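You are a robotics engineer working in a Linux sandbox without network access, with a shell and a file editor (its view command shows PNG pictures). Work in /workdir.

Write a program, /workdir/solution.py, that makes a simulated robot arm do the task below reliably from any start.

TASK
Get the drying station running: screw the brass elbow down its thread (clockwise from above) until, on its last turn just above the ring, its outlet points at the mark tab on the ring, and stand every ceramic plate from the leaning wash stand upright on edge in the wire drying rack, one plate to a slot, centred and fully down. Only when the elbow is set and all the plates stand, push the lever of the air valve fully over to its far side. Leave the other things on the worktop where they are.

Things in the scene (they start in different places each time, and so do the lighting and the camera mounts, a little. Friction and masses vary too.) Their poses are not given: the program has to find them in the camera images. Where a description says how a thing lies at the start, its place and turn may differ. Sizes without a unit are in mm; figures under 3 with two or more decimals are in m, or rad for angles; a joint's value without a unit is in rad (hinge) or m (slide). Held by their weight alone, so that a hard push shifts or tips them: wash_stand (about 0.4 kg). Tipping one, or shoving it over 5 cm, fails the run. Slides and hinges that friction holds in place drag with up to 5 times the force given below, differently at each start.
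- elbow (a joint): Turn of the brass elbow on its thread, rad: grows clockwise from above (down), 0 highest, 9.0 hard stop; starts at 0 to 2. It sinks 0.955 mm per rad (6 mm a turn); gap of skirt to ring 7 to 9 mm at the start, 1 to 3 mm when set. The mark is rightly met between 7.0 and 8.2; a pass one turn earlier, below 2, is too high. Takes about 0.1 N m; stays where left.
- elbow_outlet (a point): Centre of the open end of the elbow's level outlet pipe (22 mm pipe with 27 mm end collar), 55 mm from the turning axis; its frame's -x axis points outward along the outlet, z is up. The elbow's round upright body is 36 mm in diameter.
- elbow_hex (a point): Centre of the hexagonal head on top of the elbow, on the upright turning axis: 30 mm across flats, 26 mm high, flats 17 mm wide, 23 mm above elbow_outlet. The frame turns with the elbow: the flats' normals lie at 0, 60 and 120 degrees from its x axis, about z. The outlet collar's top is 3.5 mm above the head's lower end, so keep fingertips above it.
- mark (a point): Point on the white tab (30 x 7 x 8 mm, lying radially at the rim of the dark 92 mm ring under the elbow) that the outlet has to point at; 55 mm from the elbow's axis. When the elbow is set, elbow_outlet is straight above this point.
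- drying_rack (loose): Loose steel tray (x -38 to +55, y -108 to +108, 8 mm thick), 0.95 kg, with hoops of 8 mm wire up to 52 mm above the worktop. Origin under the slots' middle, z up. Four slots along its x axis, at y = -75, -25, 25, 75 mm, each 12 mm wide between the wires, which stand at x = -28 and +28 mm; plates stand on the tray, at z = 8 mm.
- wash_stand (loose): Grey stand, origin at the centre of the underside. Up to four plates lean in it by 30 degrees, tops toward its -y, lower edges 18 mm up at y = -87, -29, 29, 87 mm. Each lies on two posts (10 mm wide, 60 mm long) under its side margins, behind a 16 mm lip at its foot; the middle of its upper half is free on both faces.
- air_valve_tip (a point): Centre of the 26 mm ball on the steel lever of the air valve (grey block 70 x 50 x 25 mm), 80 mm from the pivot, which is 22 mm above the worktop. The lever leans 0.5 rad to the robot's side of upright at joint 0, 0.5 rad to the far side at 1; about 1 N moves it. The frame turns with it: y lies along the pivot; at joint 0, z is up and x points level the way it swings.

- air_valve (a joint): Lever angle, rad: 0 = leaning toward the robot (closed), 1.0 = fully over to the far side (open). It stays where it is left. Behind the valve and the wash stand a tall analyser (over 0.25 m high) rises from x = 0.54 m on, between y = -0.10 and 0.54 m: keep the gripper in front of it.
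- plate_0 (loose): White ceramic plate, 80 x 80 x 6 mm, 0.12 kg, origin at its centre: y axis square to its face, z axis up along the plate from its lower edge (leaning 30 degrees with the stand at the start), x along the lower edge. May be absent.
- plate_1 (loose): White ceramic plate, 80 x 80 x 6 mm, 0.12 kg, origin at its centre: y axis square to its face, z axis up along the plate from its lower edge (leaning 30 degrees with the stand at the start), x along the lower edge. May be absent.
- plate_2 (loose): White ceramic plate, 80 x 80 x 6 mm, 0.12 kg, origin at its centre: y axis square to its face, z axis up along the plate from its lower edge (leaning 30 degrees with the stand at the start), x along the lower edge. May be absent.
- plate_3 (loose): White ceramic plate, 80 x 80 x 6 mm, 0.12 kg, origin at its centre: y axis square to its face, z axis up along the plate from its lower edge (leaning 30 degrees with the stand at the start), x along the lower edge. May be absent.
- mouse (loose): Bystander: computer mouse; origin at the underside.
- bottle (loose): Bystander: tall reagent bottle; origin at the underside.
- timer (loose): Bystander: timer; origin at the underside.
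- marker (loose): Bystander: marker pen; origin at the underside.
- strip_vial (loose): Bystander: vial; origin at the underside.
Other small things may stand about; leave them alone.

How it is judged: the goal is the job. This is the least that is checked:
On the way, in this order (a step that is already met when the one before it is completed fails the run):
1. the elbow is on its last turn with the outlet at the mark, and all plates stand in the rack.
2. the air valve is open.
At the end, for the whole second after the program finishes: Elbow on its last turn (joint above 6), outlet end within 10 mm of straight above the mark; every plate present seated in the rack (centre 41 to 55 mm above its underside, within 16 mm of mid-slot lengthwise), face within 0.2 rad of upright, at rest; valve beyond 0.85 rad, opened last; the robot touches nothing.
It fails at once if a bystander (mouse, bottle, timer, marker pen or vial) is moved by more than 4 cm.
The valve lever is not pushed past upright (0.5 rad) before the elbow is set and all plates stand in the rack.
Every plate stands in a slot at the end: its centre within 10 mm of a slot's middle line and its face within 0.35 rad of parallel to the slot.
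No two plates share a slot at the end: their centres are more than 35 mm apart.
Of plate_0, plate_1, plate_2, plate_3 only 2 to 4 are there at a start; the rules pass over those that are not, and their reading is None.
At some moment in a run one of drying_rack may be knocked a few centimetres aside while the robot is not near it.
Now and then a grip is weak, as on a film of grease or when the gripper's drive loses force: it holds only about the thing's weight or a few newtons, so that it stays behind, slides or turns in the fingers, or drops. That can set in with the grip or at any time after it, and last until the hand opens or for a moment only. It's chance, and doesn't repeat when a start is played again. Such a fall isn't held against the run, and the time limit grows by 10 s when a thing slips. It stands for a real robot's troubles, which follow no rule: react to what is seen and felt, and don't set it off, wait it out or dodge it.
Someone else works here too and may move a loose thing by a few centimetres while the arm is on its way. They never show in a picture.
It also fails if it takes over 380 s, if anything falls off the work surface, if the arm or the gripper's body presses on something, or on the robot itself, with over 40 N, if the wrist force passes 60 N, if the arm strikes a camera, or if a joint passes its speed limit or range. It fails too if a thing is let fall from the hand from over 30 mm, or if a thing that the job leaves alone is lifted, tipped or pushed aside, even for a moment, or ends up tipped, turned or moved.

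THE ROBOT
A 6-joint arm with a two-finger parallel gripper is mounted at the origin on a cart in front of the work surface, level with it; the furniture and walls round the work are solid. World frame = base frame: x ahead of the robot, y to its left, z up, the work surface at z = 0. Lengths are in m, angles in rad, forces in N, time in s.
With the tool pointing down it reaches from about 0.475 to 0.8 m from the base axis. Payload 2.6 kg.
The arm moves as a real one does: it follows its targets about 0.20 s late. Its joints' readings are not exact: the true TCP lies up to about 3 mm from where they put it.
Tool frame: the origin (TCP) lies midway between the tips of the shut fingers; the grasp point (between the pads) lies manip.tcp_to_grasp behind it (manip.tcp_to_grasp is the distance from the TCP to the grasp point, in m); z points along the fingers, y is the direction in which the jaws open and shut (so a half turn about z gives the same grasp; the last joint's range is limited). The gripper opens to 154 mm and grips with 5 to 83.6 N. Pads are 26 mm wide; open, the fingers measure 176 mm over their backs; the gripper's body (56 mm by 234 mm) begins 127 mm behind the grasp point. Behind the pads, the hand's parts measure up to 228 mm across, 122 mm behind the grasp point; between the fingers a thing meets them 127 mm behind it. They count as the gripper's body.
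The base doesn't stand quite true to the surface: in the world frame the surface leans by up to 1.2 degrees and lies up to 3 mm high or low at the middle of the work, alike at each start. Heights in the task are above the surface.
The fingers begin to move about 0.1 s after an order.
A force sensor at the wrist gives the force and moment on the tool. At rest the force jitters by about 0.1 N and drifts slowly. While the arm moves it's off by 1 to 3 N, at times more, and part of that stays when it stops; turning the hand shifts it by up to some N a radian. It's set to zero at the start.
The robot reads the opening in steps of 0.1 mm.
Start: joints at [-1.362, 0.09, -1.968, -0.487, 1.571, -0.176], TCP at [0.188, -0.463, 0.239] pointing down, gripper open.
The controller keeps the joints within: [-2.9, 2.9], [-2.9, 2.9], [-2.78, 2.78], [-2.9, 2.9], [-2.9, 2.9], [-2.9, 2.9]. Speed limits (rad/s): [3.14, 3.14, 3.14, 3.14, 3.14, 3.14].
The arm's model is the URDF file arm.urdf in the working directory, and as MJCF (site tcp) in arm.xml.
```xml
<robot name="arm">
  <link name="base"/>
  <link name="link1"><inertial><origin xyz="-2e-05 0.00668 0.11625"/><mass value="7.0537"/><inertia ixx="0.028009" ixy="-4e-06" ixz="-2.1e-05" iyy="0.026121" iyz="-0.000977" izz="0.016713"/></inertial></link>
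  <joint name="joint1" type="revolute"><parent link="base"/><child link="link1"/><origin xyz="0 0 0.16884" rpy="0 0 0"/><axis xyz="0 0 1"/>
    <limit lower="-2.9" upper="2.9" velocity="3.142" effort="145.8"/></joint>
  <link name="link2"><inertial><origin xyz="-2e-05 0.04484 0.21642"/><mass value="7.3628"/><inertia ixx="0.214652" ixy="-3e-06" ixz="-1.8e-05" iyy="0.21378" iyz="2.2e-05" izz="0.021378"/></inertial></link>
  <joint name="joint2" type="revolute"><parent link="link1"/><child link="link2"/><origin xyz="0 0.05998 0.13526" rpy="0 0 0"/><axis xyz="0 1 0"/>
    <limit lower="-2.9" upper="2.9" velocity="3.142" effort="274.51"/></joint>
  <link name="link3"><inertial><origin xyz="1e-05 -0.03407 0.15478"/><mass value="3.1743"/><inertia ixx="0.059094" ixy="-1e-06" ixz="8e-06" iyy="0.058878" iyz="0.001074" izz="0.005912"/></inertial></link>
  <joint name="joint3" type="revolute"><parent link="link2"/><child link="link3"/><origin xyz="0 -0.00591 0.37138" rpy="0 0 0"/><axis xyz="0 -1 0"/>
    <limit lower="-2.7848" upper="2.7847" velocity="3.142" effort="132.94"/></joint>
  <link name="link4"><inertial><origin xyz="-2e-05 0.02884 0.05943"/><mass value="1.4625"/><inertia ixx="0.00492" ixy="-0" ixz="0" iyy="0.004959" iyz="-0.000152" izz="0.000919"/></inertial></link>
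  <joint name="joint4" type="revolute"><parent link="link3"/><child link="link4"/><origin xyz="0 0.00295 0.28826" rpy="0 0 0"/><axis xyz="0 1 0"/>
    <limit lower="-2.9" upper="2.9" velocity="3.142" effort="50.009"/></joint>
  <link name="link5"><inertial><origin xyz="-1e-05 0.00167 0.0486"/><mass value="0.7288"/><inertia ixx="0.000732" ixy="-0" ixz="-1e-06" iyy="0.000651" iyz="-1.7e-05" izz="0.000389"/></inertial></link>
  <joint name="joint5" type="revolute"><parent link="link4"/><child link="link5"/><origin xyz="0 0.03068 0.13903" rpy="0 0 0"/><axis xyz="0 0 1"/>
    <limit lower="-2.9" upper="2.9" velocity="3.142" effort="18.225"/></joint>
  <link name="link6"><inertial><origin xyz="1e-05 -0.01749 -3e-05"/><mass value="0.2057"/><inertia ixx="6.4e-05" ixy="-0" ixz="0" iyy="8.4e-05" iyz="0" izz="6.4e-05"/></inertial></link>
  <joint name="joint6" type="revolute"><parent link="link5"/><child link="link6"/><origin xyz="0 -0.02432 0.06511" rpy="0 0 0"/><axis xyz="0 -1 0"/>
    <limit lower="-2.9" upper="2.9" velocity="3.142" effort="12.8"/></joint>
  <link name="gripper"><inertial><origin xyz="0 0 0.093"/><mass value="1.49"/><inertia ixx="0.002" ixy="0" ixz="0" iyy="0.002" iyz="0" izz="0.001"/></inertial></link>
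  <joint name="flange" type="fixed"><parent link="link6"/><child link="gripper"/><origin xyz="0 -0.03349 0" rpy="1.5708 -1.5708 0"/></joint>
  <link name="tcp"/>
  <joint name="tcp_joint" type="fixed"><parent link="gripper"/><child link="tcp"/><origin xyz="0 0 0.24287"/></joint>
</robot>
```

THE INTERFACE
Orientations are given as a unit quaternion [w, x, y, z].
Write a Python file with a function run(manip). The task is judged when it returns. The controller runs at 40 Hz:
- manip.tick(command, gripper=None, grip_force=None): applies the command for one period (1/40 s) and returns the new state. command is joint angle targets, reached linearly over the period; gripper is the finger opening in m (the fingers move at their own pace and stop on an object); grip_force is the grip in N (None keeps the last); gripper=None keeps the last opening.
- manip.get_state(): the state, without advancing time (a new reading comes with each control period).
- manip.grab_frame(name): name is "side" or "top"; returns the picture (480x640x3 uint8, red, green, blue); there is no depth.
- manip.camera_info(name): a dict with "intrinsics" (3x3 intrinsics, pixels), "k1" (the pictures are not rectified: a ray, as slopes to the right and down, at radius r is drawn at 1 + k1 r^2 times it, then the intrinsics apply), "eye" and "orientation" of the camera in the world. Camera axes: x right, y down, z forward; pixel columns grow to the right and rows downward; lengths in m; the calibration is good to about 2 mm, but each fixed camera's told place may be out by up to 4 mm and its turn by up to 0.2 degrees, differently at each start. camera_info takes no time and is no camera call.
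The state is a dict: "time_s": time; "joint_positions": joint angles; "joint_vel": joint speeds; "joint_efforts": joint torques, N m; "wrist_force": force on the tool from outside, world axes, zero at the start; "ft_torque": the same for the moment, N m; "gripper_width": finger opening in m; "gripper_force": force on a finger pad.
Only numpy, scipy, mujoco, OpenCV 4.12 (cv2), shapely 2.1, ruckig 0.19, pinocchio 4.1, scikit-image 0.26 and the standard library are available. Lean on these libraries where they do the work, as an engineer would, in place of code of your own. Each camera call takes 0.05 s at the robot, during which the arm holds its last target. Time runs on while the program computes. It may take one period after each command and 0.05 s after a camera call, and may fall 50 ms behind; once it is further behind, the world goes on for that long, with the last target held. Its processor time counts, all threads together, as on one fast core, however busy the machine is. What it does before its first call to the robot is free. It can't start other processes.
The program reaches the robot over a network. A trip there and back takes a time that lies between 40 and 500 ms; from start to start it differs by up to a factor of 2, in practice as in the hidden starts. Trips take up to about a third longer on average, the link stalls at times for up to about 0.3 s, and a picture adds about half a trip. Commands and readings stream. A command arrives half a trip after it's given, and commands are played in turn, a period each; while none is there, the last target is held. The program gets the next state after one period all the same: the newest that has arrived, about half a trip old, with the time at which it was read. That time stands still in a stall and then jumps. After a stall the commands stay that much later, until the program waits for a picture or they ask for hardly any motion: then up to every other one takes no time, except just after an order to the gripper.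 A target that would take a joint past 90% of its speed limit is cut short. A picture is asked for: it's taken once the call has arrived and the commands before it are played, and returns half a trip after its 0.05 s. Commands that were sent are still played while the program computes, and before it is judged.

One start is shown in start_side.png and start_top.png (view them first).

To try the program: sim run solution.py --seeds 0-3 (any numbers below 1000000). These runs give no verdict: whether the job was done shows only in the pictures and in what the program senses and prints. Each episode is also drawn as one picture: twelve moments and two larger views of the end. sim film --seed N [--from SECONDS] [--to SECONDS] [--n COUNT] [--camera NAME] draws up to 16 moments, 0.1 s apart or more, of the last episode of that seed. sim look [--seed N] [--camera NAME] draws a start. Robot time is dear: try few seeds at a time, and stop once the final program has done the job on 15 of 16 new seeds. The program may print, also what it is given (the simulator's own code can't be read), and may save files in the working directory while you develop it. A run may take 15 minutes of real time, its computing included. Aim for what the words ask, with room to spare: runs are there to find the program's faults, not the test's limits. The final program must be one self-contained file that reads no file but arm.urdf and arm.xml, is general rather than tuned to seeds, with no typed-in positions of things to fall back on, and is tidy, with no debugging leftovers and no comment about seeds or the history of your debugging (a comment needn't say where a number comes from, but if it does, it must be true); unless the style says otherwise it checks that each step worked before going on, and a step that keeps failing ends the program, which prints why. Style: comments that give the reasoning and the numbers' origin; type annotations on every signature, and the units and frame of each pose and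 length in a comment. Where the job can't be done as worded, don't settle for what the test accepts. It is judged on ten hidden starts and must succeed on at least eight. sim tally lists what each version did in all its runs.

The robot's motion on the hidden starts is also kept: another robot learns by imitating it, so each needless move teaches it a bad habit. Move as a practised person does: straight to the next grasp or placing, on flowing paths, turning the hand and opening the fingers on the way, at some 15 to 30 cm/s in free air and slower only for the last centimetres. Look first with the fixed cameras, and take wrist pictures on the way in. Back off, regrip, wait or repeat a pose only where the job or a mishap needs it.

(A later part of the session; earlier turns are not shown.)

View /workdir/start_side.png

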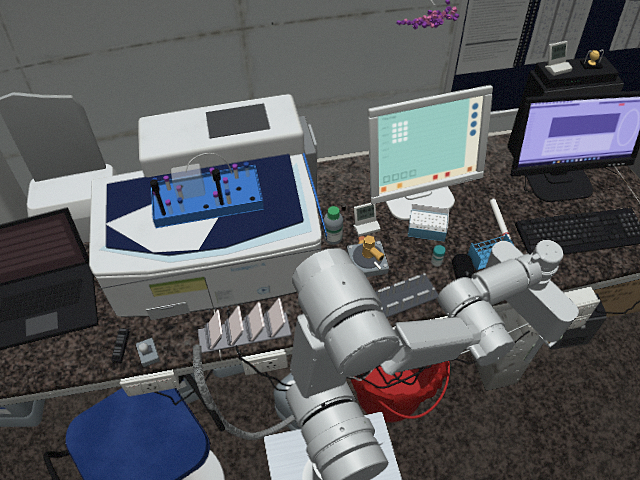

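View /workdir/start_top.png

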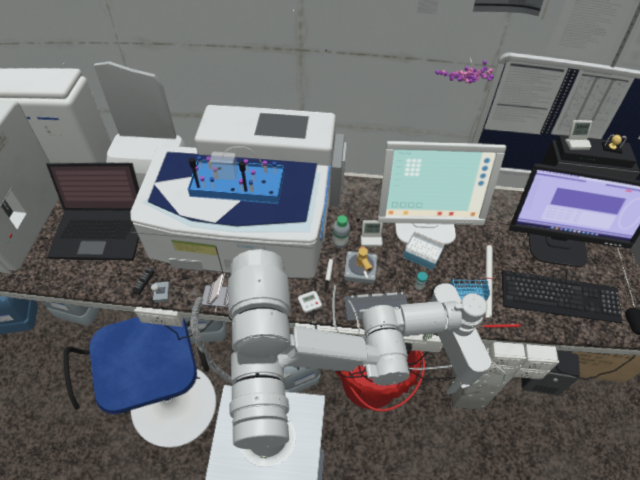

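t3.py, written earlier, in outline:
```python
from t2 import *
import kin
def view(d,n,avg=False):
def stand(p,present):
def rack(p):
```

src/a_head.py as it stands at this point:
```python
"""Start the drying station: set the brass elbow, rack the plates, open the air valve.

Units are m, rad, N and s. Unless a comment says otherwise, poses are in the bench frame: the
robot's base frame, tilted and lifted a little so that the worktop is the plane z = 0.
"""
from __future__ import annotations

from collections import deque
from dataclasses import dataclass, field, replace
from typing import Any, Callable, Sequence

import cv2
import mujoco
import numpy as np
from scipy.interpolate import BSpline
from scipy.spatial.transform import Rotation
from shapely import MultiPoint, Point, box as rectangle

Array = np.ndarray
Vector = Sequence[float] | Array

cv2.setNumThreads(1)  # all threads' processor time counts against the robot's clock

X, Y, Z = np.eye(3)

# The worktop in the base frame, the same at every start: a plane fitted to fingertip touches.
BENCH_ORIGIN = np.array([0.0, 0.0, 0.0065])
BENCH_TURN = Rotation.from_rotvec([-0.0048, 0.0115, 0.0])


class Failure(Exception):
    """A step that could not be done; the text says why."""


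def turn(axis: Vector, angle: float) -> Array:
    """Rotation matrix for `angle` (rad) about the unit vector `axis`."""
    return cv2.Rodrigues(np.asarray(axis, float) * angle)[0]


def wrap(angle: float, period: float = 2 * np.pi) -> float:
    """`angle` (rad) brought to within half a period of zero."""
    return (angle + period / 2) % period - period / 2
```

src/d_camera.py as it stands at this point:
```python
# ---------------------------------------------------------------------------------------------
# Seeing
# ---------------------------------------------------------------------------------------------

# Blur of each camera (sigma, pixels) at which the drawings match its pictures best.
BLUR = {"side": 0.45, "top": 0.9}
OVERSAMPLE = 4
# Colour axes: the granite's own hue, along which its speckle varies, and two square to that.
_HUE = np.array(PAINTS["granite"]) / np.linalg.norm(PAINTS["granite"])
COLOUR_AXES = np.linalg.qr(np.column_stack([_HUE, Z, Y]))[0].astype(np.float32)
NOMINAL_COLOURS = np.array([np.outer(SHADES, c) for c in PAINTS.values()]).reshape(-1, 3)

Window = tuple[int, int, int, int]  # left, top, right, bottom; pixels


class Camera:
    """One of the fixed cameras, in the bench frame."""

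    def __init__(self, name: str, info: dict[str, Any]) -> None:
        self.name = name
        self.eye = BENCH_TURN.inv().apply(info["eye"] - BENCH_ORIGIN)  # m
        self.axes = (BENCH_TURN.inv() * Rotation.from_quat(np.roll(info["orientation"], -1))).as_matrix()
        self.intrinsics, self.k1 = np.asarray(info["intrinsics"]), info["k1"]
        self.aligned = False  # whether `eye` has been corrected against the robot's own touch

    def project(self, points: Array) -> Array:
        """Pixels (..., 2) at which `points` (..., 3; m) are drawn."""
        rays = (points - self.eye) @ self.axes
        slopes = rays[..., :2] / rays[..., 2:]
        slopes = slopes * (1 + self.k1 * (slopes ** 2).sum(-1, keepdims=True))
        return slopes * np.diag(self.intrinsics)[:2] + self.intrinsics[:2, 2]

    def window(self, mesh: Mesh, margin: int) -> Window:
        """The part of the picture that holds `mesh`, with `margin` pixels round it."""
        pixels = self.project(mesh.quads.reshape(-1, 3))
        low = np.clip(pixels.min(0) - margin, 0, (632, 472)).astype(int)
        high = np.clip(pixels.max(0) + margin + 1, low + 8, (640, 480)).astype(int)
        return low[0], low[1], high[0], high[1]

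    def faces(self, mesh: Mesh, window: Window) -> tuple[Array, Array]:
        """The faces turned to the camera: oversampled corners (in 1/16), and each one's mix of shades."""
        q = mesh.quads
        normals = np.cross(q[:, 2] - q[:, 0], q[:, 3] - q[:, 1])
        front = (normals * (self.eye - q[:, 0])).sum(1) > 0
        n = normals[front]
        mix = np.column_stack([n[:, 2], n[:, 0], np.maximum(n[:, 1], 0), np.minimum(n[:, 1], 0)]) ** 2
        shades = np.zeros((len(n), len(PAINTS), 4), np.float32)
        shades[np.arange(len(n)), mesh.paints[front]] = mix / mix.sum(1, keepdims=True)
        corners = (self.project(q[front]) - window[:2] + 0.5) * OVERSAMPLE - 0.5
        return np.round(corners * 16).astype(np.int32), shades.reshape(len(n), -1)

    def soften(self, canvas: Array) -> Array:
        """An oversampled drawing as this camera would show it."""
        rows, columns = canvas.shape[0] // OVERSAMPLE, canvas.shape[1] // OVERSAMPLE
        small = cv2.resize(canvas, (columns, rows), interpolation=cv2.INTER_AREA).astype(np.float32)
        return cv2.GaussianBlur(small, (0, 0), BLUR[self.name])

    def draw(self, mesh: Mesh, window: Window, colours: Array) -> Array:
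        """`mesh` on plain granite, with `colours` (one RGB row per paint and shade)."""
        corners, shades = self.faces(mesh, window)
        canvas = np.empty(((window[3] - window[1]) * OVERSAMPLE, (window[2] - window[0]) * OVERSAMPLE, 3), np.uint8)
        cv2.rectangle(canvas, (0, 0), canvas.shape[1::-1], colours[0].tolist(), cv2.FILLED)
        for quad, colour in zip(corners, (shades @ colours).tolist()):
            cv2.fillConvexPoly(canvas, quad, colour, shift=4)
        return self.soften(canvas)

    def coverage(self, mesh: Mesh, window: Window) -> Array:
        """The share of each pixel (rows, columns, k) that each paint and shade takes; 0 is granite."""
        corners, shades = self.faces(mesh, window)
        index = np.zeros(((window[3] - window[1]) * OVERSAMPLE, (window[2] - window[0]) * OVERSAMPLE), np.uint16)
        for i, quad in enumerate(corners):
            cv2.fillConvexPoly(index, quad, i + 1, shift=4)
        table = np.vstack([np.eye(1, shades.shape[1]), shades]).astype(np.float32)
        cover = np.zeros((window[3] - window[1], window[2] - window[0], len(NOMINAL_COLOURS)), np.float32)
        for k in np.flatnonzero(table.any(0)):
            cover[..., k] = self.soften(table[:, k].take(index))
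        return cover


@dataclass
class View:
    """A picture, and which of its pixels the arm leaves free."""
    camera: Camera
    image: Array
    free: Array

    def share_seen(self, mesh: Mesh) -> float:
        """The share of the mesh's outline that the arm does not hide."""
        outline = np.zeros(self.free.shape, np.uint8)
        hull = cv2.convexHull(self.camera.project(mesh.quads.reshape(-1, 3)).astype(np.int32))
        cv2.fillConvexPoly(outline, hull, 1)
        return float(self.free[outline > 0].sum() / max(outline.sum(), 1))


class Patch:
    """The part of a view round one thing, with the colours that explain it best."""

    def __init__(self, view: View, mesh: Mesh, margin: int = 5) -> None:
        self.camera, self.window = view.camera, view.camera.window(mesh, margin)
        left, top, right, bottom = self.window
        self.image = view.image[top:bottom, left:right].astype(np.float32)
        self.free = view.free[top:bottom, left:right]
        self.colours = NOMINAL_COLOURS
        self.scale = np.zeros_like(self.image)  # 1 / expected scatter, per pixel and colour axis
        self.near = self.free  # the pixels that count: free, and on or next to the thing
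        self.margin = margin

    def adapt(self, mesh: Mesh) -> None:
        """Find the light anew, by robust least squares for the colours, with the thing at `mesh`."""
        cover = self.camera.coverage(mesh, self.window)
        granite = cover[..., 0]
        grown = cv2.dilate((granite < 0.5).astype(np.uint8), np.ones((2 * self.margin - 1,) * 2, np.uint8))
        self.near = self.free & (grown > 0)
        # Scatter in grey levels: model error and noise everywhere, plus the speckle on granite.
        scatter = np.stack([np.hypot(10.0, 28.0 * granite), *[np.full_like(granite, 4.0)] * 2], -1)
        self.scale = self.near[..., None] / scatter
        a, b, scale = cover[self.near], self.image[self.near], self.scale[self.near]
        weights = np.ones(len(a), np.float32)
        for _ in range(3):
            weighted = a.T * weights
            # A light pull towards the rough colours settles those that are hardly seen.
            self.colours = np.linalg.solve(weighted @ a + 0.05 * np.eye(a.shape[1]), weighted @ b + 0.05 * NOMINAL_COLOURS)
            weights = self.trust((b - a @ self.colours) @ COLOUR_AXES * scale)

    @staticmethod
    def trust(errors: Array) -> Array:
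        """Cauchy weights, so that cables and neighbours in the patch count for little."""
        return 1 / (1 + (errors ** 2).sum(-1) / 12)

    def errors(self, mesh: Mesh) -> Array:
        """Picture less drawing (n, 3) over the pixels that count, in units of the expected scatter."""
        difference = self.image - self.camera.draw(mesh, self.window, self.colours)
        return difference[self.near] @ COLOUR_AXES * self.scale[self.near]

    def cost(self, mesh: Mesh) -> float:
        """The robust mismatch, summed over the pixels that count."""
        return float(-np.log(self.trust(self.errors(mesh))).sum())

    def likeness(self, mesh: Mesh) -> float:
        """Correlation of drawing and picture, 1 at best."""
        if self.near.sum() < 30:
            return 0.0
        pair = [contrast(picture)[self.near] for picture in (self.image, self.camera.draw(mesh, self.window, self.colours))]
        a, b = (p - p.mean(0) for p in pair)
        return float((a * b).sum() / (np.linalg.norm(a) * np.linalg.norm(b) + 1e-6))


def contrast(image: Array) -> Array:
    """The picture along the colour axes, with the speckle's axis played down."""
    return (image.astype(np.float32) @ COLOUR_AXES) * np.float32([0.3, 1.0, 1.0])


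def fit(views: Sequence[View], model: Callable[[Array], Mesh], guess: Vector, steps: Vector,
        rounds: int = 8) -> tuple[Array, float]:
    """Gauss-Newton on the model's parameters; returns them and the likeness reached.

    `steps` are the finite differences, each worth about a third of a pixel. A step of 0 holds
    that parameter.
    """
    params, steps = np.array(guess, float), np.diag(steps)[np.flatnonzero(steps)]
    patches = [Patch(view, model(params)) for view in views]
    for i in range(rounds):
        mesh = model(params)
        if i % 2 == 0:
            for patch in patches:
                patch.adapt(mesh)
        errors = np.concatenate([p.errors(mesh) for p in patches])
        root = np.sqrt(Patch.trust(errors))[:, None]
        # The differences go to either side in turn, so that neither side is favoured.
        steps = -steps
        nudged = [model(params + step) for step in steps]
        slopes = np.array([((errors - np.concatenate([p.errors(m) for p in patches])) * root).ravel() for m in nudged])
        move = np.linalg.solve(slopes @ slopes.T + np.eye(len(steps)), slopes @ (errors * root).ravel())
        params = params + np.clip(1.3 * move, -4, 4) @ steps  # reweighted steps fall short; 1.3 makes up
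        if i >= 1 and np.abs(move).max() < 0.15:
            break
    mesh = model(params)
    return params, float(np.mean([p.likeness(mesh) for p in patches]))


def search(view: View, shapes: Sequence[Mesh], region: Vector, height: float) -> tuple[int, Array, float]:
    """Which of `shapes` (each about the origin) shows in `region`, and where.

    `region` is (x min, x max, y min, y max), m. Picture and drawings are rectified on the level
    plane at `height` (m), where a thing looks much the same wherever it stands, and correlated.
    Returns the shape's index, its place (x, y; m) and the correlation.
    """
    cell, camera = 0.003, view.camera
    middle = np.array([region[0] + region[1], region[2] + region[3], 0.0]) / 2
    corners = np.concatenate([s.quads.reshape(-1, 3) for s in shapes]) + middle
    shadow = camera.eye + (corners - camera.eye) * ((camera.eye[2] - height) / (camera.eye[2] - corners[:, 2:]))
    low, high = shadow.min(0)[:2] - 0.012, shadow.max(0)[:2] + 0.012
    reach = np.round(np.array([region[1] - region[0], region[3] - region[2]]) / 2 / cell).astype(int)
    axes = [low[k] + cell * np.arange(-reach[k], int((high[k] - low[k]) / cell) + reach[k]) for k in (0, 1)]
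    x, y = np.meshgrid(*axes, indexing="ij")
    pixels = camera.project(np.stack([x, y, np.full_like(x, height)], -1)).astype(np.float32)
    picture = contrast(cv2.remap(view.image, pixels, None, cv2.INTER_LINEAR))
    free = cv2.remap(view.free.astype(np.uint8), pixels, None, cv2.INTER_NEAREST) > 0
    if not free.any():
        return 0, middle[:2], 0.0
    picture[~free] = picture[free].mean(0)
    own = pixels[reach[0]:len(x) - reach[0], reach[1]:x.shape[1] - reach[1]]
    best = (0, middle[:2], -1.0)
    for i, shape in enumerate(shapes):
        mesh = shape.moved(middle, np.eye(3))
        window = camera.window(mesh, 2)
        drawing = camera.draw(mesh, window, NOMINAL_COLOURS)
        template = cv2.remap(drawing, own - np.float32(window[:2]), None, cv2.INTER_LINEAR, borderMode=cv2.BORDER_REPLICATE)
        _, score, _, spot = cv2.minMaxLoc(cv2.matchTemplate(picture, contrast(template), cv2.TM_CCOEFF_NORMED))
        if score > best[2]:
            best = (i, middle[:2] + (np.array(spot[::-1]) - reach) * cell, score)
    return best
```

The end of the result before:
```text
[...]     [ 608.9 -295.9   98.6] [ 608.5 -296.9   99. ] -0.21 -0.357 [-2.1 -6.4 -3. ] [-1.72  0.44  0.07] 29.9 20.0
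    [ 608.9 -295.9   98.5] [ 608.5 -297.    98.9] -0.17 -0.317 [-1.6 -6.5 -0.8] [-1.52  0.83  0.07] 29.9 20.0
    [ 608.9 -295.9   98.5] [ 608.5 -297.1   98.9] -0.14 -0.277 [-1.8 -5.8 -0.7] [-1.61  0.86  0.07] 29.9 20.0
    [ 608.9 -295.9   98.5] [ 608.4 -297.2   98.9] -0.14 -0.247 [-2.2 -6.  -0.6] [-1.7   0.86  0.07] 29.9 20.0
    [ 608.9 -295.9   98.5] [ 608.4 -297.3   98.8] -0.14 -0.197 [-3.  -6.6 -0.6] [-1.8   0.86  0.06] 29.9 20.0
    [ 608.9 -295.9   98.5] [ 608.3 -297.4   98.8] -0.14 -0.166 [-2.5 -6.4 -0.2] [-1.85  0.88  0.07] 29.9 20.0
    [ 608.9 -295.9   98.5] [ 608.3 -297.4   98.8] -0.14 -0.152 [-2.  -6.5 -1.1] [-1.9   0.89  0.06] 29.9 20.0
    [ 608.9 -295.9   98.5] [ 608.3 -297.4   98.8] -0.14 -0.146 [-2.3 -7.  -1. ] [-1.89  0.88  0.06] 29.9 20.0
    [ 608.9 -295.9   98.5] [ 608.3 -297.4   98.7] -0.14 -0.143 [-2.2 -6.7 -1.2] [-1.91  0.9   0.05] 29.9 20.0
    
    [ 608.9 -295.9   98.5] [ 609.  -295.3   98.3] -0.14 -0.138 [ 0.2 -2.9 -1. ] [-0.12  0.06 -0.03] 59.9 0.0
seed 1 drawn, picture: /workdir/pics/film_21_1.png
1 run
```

```bash
cd /workdir; sed -i 's/^from scipy.interpolate import BSpline$//; ' src/a_head.py; python - <<'E'
s=open('/workdir/src/a_head.py').read().replace("import numpy as np\n\nfrom scipy","import numpy as np\nfrom scipy")
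open('/workdir/src/a_head.py','w').write(s)
E
cat > src/c_things.py <<'E'
# Each thing in its own frame (m), origin on the worktop. Sizes are the task's; those it leaves out
# (the elbow's block, the stand's foot, the posts' spacing) were fitted to the pictures.

PLATE_SIZE, PLATE_THICKNESS = 0.080, 0.006
PLATE = block("white", (0, 0, PLATE_SIZE / 2), (PLATE_SIZE, PLATE_THICKNESS, PLATE_SIZE))  # origin: lower edge

HEX_FLATS = 0.030
HEX_HEIGHT = 0.104  # of the head's centre before turning, found by touching its top
THREAD = 0.000955  # m sunk per rad
ELBOW_BLOCK = join(
    rod("brass", (0.054, 0, 0.015), (0.072, 0, 0.015), 0.011, 8),
    block("grey", (0, 0, 0.015), (0.108, 0.108, 0.030)),
    rod("dark", (0, 0, 0.030), (0, 0, 0.036), 0.046, 20),
    *(rod("wire", (x, y, 0.030), (x, y, 0.033), 0.005, 6) for x in (-0.043, 0.043) for y in (-0.043, 0.043)))
MARK_TAB = block("white", (0.049, 0, 0.039), (0.030, 0.007, 0.008))
ELBOW = join(  # origin at the head's centre, outlet along +x
    rod("brass", (0, 0, -0.058), (0, 0, -0.013), 0.018),
    rod("brass", (0.016, 0, -0.023), (0.046, 0, -0.023), 0.011),
    rod("brass", (0.045, 0, -0.023), (0.055, 0, -0.023), 0.0135),
    rod("brass", (0, 0, -0.013), (0, 0, 0.013), HEX_FLATS / np.sqrt(3), 6))

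LEAN = np.pi / 6
BAYS = (-0.087, -0.029, 0.029, 0.087)  # y of the plates' lower edges in the stand
BAY_HEIGHT = 0.018
STAND_FOOT = block("grey", (0, -0.0123, 0.0035), (0.076, 0.260, 0.007))
BAY_REST = join(block("grey", (0, 0, -0.003), (0.074, 0.016, 0.006)),
                *(block("grey", (x, -0.006, 0.030), (0.010, 0.006, 0.060)) for x in (0.032, -0.032)))
BAY_LIP = block("grey", (0, 0.006, 0.008), (0.074, 0.004, 0.016))

SLOTS = (-0.075, -0.025, 0.025, 0.075)  # y in the rack
TRAY_TOP, HOOP_TOP = 0.008, 0.052
TRAY = block("dark", (0.0085, 0, TRAY_TOP / 2), (0.093, 0.216, TRAY_TOP))
# Only the tops of the wires catch the light; their upright parts are as dark as the tray.
FAR_HOOPS, NEAR_HOOPS = (join(*(
    join(*(block("dark", (x, y, 0.028), (0.006, 0.006, 0.040)) for y in sorted({a, b})),
         block("wire", (x, (a + b) / 2, 0.049), (0.006, b - a + 0.0056, 0.002)))
    for a, b in ((-0.085, -0.085), (-0.065, -0.035), (-0.015, 0.015), (0.035, 0.065), (0.085, 0.085))))
    for x in (0.028, -0.028))

LEVER, PIVOT_HEIGHT, BALL_RADIUS = 0.080, 0.022, 0.013
VALVE_BLOCK = join(block("grey", (0, 0, 0.0125), (0.070, 0.050, 0.025)),
                   block("dark", (0, 0, 0.026), (0.025, 0.029, 0.002)))
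VALVE_LEVER = join(rod("wire", (0, 0, 0.005), (0, 0, LEVER), 0.004, 6), ball("white", (0, 0, LEVER), BALL_RADIUS))

# The analyser's footprint (m), as the task bounds it.
ANALYSER = rectangle(0.54, -0.10, 1.2, 0.54)


def elbow_model(p: Array) -> Mesh:
    """p = (x, y, block's yaw, outlet's bearing, mark's bearing, height of the head's centre)."""
    return join(ELBOW_BLOCK.placed(p), MARK_TAB.placed((p[0], p[1], p[4])),
                ELBOW.moved((p[0], p[1], p[5]), turn(Z, p[3])))


def stand_model(pose: Vector, filled: set[int]) -> Mesh:
    """The wash stand at `pose` = (x, y, yaw), with plates in the `filled` bays."""
    bays = (join(BAY_REST, *[PLATE] * (i in filled), BAY_LIP).moved((0, y, BAY_HEIGHT), turn(X, LEAN))
            for i, y in enumerate(BAYS))
    return join(STAND_FOOT, *bays).placed(pose)


def rack_model(pose: Vector, plates: dict[int, Array]) -> Mesh:
    """The rack at `pose` = (x, y, yaw); `plates` maps a slot to its plate's (x m, y m, lean rad) off true."""
    standing = (PLATE.moved((p[0], SLOTS[i] + p[1], TRAY_TOP), turn(X, p[2])) for i, p in sorted(plates.items()))
    return join(TRAY, FAR_HOOPS, NEAR_HOOPS, *standing).placed(pose)


def valve_model(p: Array) -> Mesh:
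    """p = (x, y, yaw, the lever's joint angle)."""
    return join(VALVE_BLOCK, VALVE_LEVER.moved((0, 0, PIVOT_HEIGHT), turn(Y, p[3] - 0.5))).placed(p)


E
cat > src/e_find.py <<'E'
# Where to search (x min, x max, y min, y max; m): the worktop within reach. The task puts the
# valve and the stand in front of the analyser; the elbow and the rack need the room beside it.
BEFORE_ANALYSER = (0.39, 0.54, -0.06, 0.58)
BESIDE_ANALYSER = (0.39, 0.76, -0.60, -0.08)
POSE_STEPS = (0.001, 0.001, 0.012)
YAWS = np.arange(-0.45, 0.46, 0.15)  # all things face the robot, roughly
GOOD_LIKENESS = 0.7  # true fits reach about 0.9


def around(place: Vector, reach: float) -> tuple[float, float, float, float]:
    """The search region within `reach` (m) of `place`."""
    return place[0] - reach, place[0] + reach, place[1] - reach, place[1] + reach


def mismatch(view: View, meshes: Sequence[Mesh]) -> Array:
    """How badly each of several drawings explains the same pixels, each in its own best light."""
    everything = join(*meshes)
    patch = Patch(view, everything)
    patch.adapt(everything)
    costs = []
    for mesh in meshes:
        patch.relight(patch.camera.coverage(mesh, patch.window))
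        costs.append(patch.cost(mesh))
    return np.array(costs)


def find_elbow(view: View) -> Array:
    """The parameters of `elbow_model`."""
    bearings = np.pi + np.arange(-2.0, 2.1, 0.5)
    shapes = [elbow_model(np.array([0, 0, 0, b, np.pi, HEX_HEIGHT])) for b in bearings]
    i, place, _ = search(view, shapes, BESIDE_ANALYSER, 0.05)
    p, _ = fit([view], elbow_model, [*place, 0, bearings[i], np.pi, HEX_HEIGHT], (0.001, 0.001, 0.04, 0.05, 0, 0), 12)
    # The tab is the brightest radial stripe across the ring's rim.
    around_ring = np.arange(0, 2 * np.pi, 0.04)
    rim = np.stack([np.cos(around_ring), np.sin(around_ring), 0 * around_ring], -1)
    stripes = rim[:, None] * np.linspace(0.038, 0.060, 8)[:, None] + (p[0], p[1], 0.043)
    shown = cv2.remap(view.image, view.camera.project(stripes).astype(np.float32), None, cv2.INTER_LINEAR)
    p[4] = around_ring[np.argmax(shown.min(2).mean(1))]
    p, likeness = fit([view], elbow_model, p, (0.001, 0.001, 0.03, 0.04, 0.03, 0))
    if likeness < GOOD_LIKENESS:
        raise Failure("the elbow is not to be seen")
    return p


def find_outlet(view: View, p: Array) -> float | None:
    """The outlet's bearing (rad) on the elbow `p`, or None if the arm hides too much."""
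    if view.share_seen(elbow_model(p)) < 0.6:
        return None
    patch = Patch(view, elbow_model(p), 12)
    patch.adapt(elbow_model(p))
    trials = [np.array([*p[:3], p[3] + d, *p[4:]]) for d in np.arange(-0.6, 2.5, 0.3)]
    best = min(trials, key=lambda t: patch.cost(elbow_model(t)))
    best, likeness = fit([view], elbow_model, best, (0.001, 0.001, 0, 0.04, 0, 0))
    outlet = rod("brass", (0.03, 0, -0.023), (0.055, 0, -0.023), 0.012).moved(best[[0, 1, 5]], turn(Z, best[3]))
    return float(best[3]) if likeness > GOOD_LIKENESS and view.share_seen(outlet) > 0.8 else None


def find_valve(view: View) -> Array:
    """The parameters of `valve_model`, for the closed valve."""
    i, place, _ = search(view, [valve_model(np.array([0, 0, yaw, 0])) for yaw in YAWS[::2]], BEFORE_ANALYSER, 0.04)
    p, likeness = fit([view], valve_model, [*place, YAWS[::2][i], 0], (0.001, 0.001, 0.03, 0), 12)
    if likeness < GOOD_LIKENESS:
        raise Failure("the air valve is not to be seen")
    return p


def locate(view: View, model: Callable[[Array], Mesh], region: Vector, yaws: Array) -> tuple[Array, float]:
    """Pose (x, y, yaw) and likeness of the stand or rack `model`, searched for in `region`."""
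    i, place, _ = search(view, [model(np.array([0, 0, yaw])) for yaw in yaws], region, 0.03)
    return fit([view], model, [*place, yaws[i]], POSE_STEPS, 12)


def filled_bays(view: View, pose: Array, believed: set[int]) -> set[int]:
    """The bays that hold a plate. For one that the arm hides, `believed` stands."""
    costs = mismatch(view, [stand_model(pose, believed ^ flipped) for flipped in (set(), {0}, {1}, {2}, {3})])
    return believed ^ {i for i in range(4) if costs[i + 1] < costs[0] - 5}


def find_stand(view: View) -> tuple[Array, set[int]]:
    """The stand's pose (x, y, yaw) and its filled bays, with nothing known beforehand."""
    every = set(range(len(BAYS)))
    first, _ = locate(view, lambda p: stand_model(p, every), BEFORE_ANALYSER, YAWS[1:-1])
    # With bays empty, the full stand may match best one bay off; the foot's ends tell.
    poses = [first + (*(turn(Z, first[2]) @ Y)[:2] * shift, 0) for shift in (0, BAYS[0] - BAYS[1], BAYS[1] - BAYS[0])]
    fillings = [filled_bays(view, pose, every) for pose in poses]
    best = np.argmin(mismatch(view, [stand_model(*pair) for pair in zip(poses, fillings)]))
    pose, likeness = fit([view], lambda p: stand_model(p, fillings[best]), poses[best], POSE_STEPS)
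    if likeness < GOOD_LIKENESS:
        raise Failure("the wash stand is not to be seen")
    return pose, fillings[best]


E
python - <<'E'
s=open('/workdir/src/d_camera.py').read()
old=s[s.index("        a, b, scale = cover[self.near]"):s.index("    @staticmethod")]
s=s.replace(old,'''        self.relight(cover)

    def relight(self, cover: Array) -> None:
        """Robust least squares for the colours, given each one's share of every pixel."""
'''+old).replace("Find the light anew, by robust least squares for the colours, with the thing at `mesh`.","Choose and weigh the pixels, and find the colours, with the thing at `mesh`.")
open('/workdir/src/d_camera.py','w').write(s)
E
cat > t4.py <<'E'
from t3 import *
import sys
del elbow
ims=[]
for i in range(16):
    d=dev.load(i); s,t=view(d,'side'),view(d,'top'); T=[time.time()]
    e=find_elbow(t);T.append(time.time()); a=find_valve(s); b=find_valve(t);T.append(time.time()); st=find_stand(s);T.append(time.time())
    r=locate(t,lambda p:rack_model(p,{}),BESIDE_ANALYSER,YAWS);T.append(time.time())
    print(i,e[:5],a[:3],((a-b)[:2]*1e3).round(1),st,r[0],round(r[1],2),np.diff(T).round(2))
    ims.append(show(t,elbow_model(e),4))
sheet(ims,4)
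E
python t4.py
```

View /tmp/a.png

```text
0 [ 0.6443 -0.2786 -0.1964  3.1652  3.2023] [0.4467 0.3723 0.1736] [-11.    3.4] (array([0.4581, 0.1603, 0.0691]), {0, 1, 2, 3}) [ 0.4894 -0.2988 -0.1324] 0.92 [0.12 0.06 0.28 0.08]
1 [ 0.6039 -0.2914  0.0143  3.3626  3.0481] [0.4581 0.4428 0.0003] [ 3.6 -9. ] (array([ 0.4545,  0.2509, -0.0048]), {0, 1, 3}) [ 0.5514 -0.6023  0.2626] 0.72 [0.13 0.08 0.26 0.13]
2 [ 0.6354 -0.2746 -0.1643  3.7283  2.4438] [0.4731 0.4021 0.1484] [-1.  5.] (array([ 0.4797,  0.1723, -0.0121]), {2, 3}) [ 0.4791 -0.2695 -0.0845] 0.82 [0.19 0.08 0.34 0.11]
3 [ 0.646  -0.2607  0.0942  3.0854  2.8395] [0.4723 0.3779 0.0995] [ 2.2 -0.4] (array([ 0.4682,  0.1503, -0.0167]), {0, 1, 2}) [ 0.475  -0.3135 -0.0539] 0.91 [0.15 0.11 0.33 0.1 ]
4 [ 0.6433 -0.2636 -0.1687  2.537   2.6009] [0.448  0.4355 0.0585] [ 0.6 -2.6] (array([0.4601, 0.2285, 0.0547]), {0, 1, 2}) [ 0.4839 -0.3279  0.0782] 0.85 [0.13 0.11 0.38 0.16]
5 [ 0.6298 -0.2494  0.0587  4.4004  2.6577] [ 0.447   0.4538 -0.1027] [-2.3  3.6] (array([0.4706, 0.2146, 0.0298]), {0, 1, 2, 3}) [ 0.4853 -0.2988  0.141 ] 0.88 [0.19 0.11 0.34 0.09]
6 [ 0.6282 -0.2354 -0.0747  3.0145  2.8745] [0.4766 0.4204 0.1652] [ 8.3 -0.9] (array([ 0.473 ,  0.1351, -0.1049]), {0, 1, 2}) [ 0.4816 -0.2624  0.1005] 0.89 [0.13 0.08 0.29 0.14]
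7 [ 0.6313 -0.2971 -0.3316  2.5242  3.175 ] [0.463  0.3889 0.1388] [0.8 1.3] (array([ 0.47  ,  0.152 , -0.0481]), {1, 2, 3}) [ 0.5536 -0.6078  0.3141] 0.72 [0.13 0.07 0.27 0.17]
8 [ 0.6381 -0.2921  0.1466  4.3904  3.1289] [0.468  0.3872 0.1508] [ 1.7 -1.2] (array([ 0.4727,  0.1417, -0.0659]), {0, 1, 2}) [ 0.4842 -0.3033  0.0926] 0.91 [0.09 0.07 0.31 0.09]
9 [ 0.6207 -0.3021  0.1678  4.5472  3.7646] [ 0.4519  0.3727 -0.1298] [-9.6  3.9] (array([ 0.4651,  0.1601, -0.0756]), {0, 1, 3}) [ 0.7849 -0.515   0.4333] 0.48 [0.13 0.09 0.34 0.17]
10 [ 0.5353 -0.1898 -0.2272  3.3686  3.3029] [0.4626 0.3849 0.064 ] [-3.2  3.3] (array([0.4772, 0.1866, 0.0139]), {0, 3}) [ 0.5025 -0.4081 -0.267 ] 0.98 [0.19 0.09 0.31 0.14]
11 [ 0.6377 -0.2587 -0.0673  2.5026  2.6566] [0.4704 0.4068 0.1582] [13.6  5.8] (array([0.4801, 0.1561, 0.031 ]), {0, 2, 3}) [ 0.7753 -0.5112  0.3817] 0.48 [0.18 0.07 0.31 0.13]
12 [ 0.6223 -0.3098 -0.0893  2.5718  2.6007] [ 0.4479  0.3825 -0.0965] [-1.9  0.6] (array([ 0.4659,  0.1472, -0.026 ]), {0, 1, 2, 3}) [ 0.7824 -0.5133  0.4271] 0.51 [0.2  0.1  0.36 0.16]
13 [ 0.6439 -0.3176 -0.2825  2.3675  2.295 ] [0.468  0.3809 0.1845] [-15.5  -6.8] (array([ 0.475 ,  0.1462, -0.0837]), {1, 2}) [ 0.501  -0.2765 -0.2338] 0.85 [0.19 0.07 0.31 0.12]
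14 [ 0.6224 -0.2887  0.2254  3.7228  3.5907] [0.4766 0.4083 0.1212] [ 1.8 -6.5] (array([ 0.4751,  0.1773, -0.0061]), {0, 1, 2, 3}) [ 0.4713 -0.3172  0.018 ] 0.87 [0.14 0.1  0.3  0.11]
15 [ 0.6428 -0.2464 -0.1813  3.352   2.8003] [ 0.4495  0.4426 -0.2363] [-2.6 -1.9] (array([ 0.4584,  0.2405, -0.0196]), {0, 1}) [ 0.488  -0.3229 -0.0398] 0.88 [0.14 0.15 0.38 0.1 ]
```

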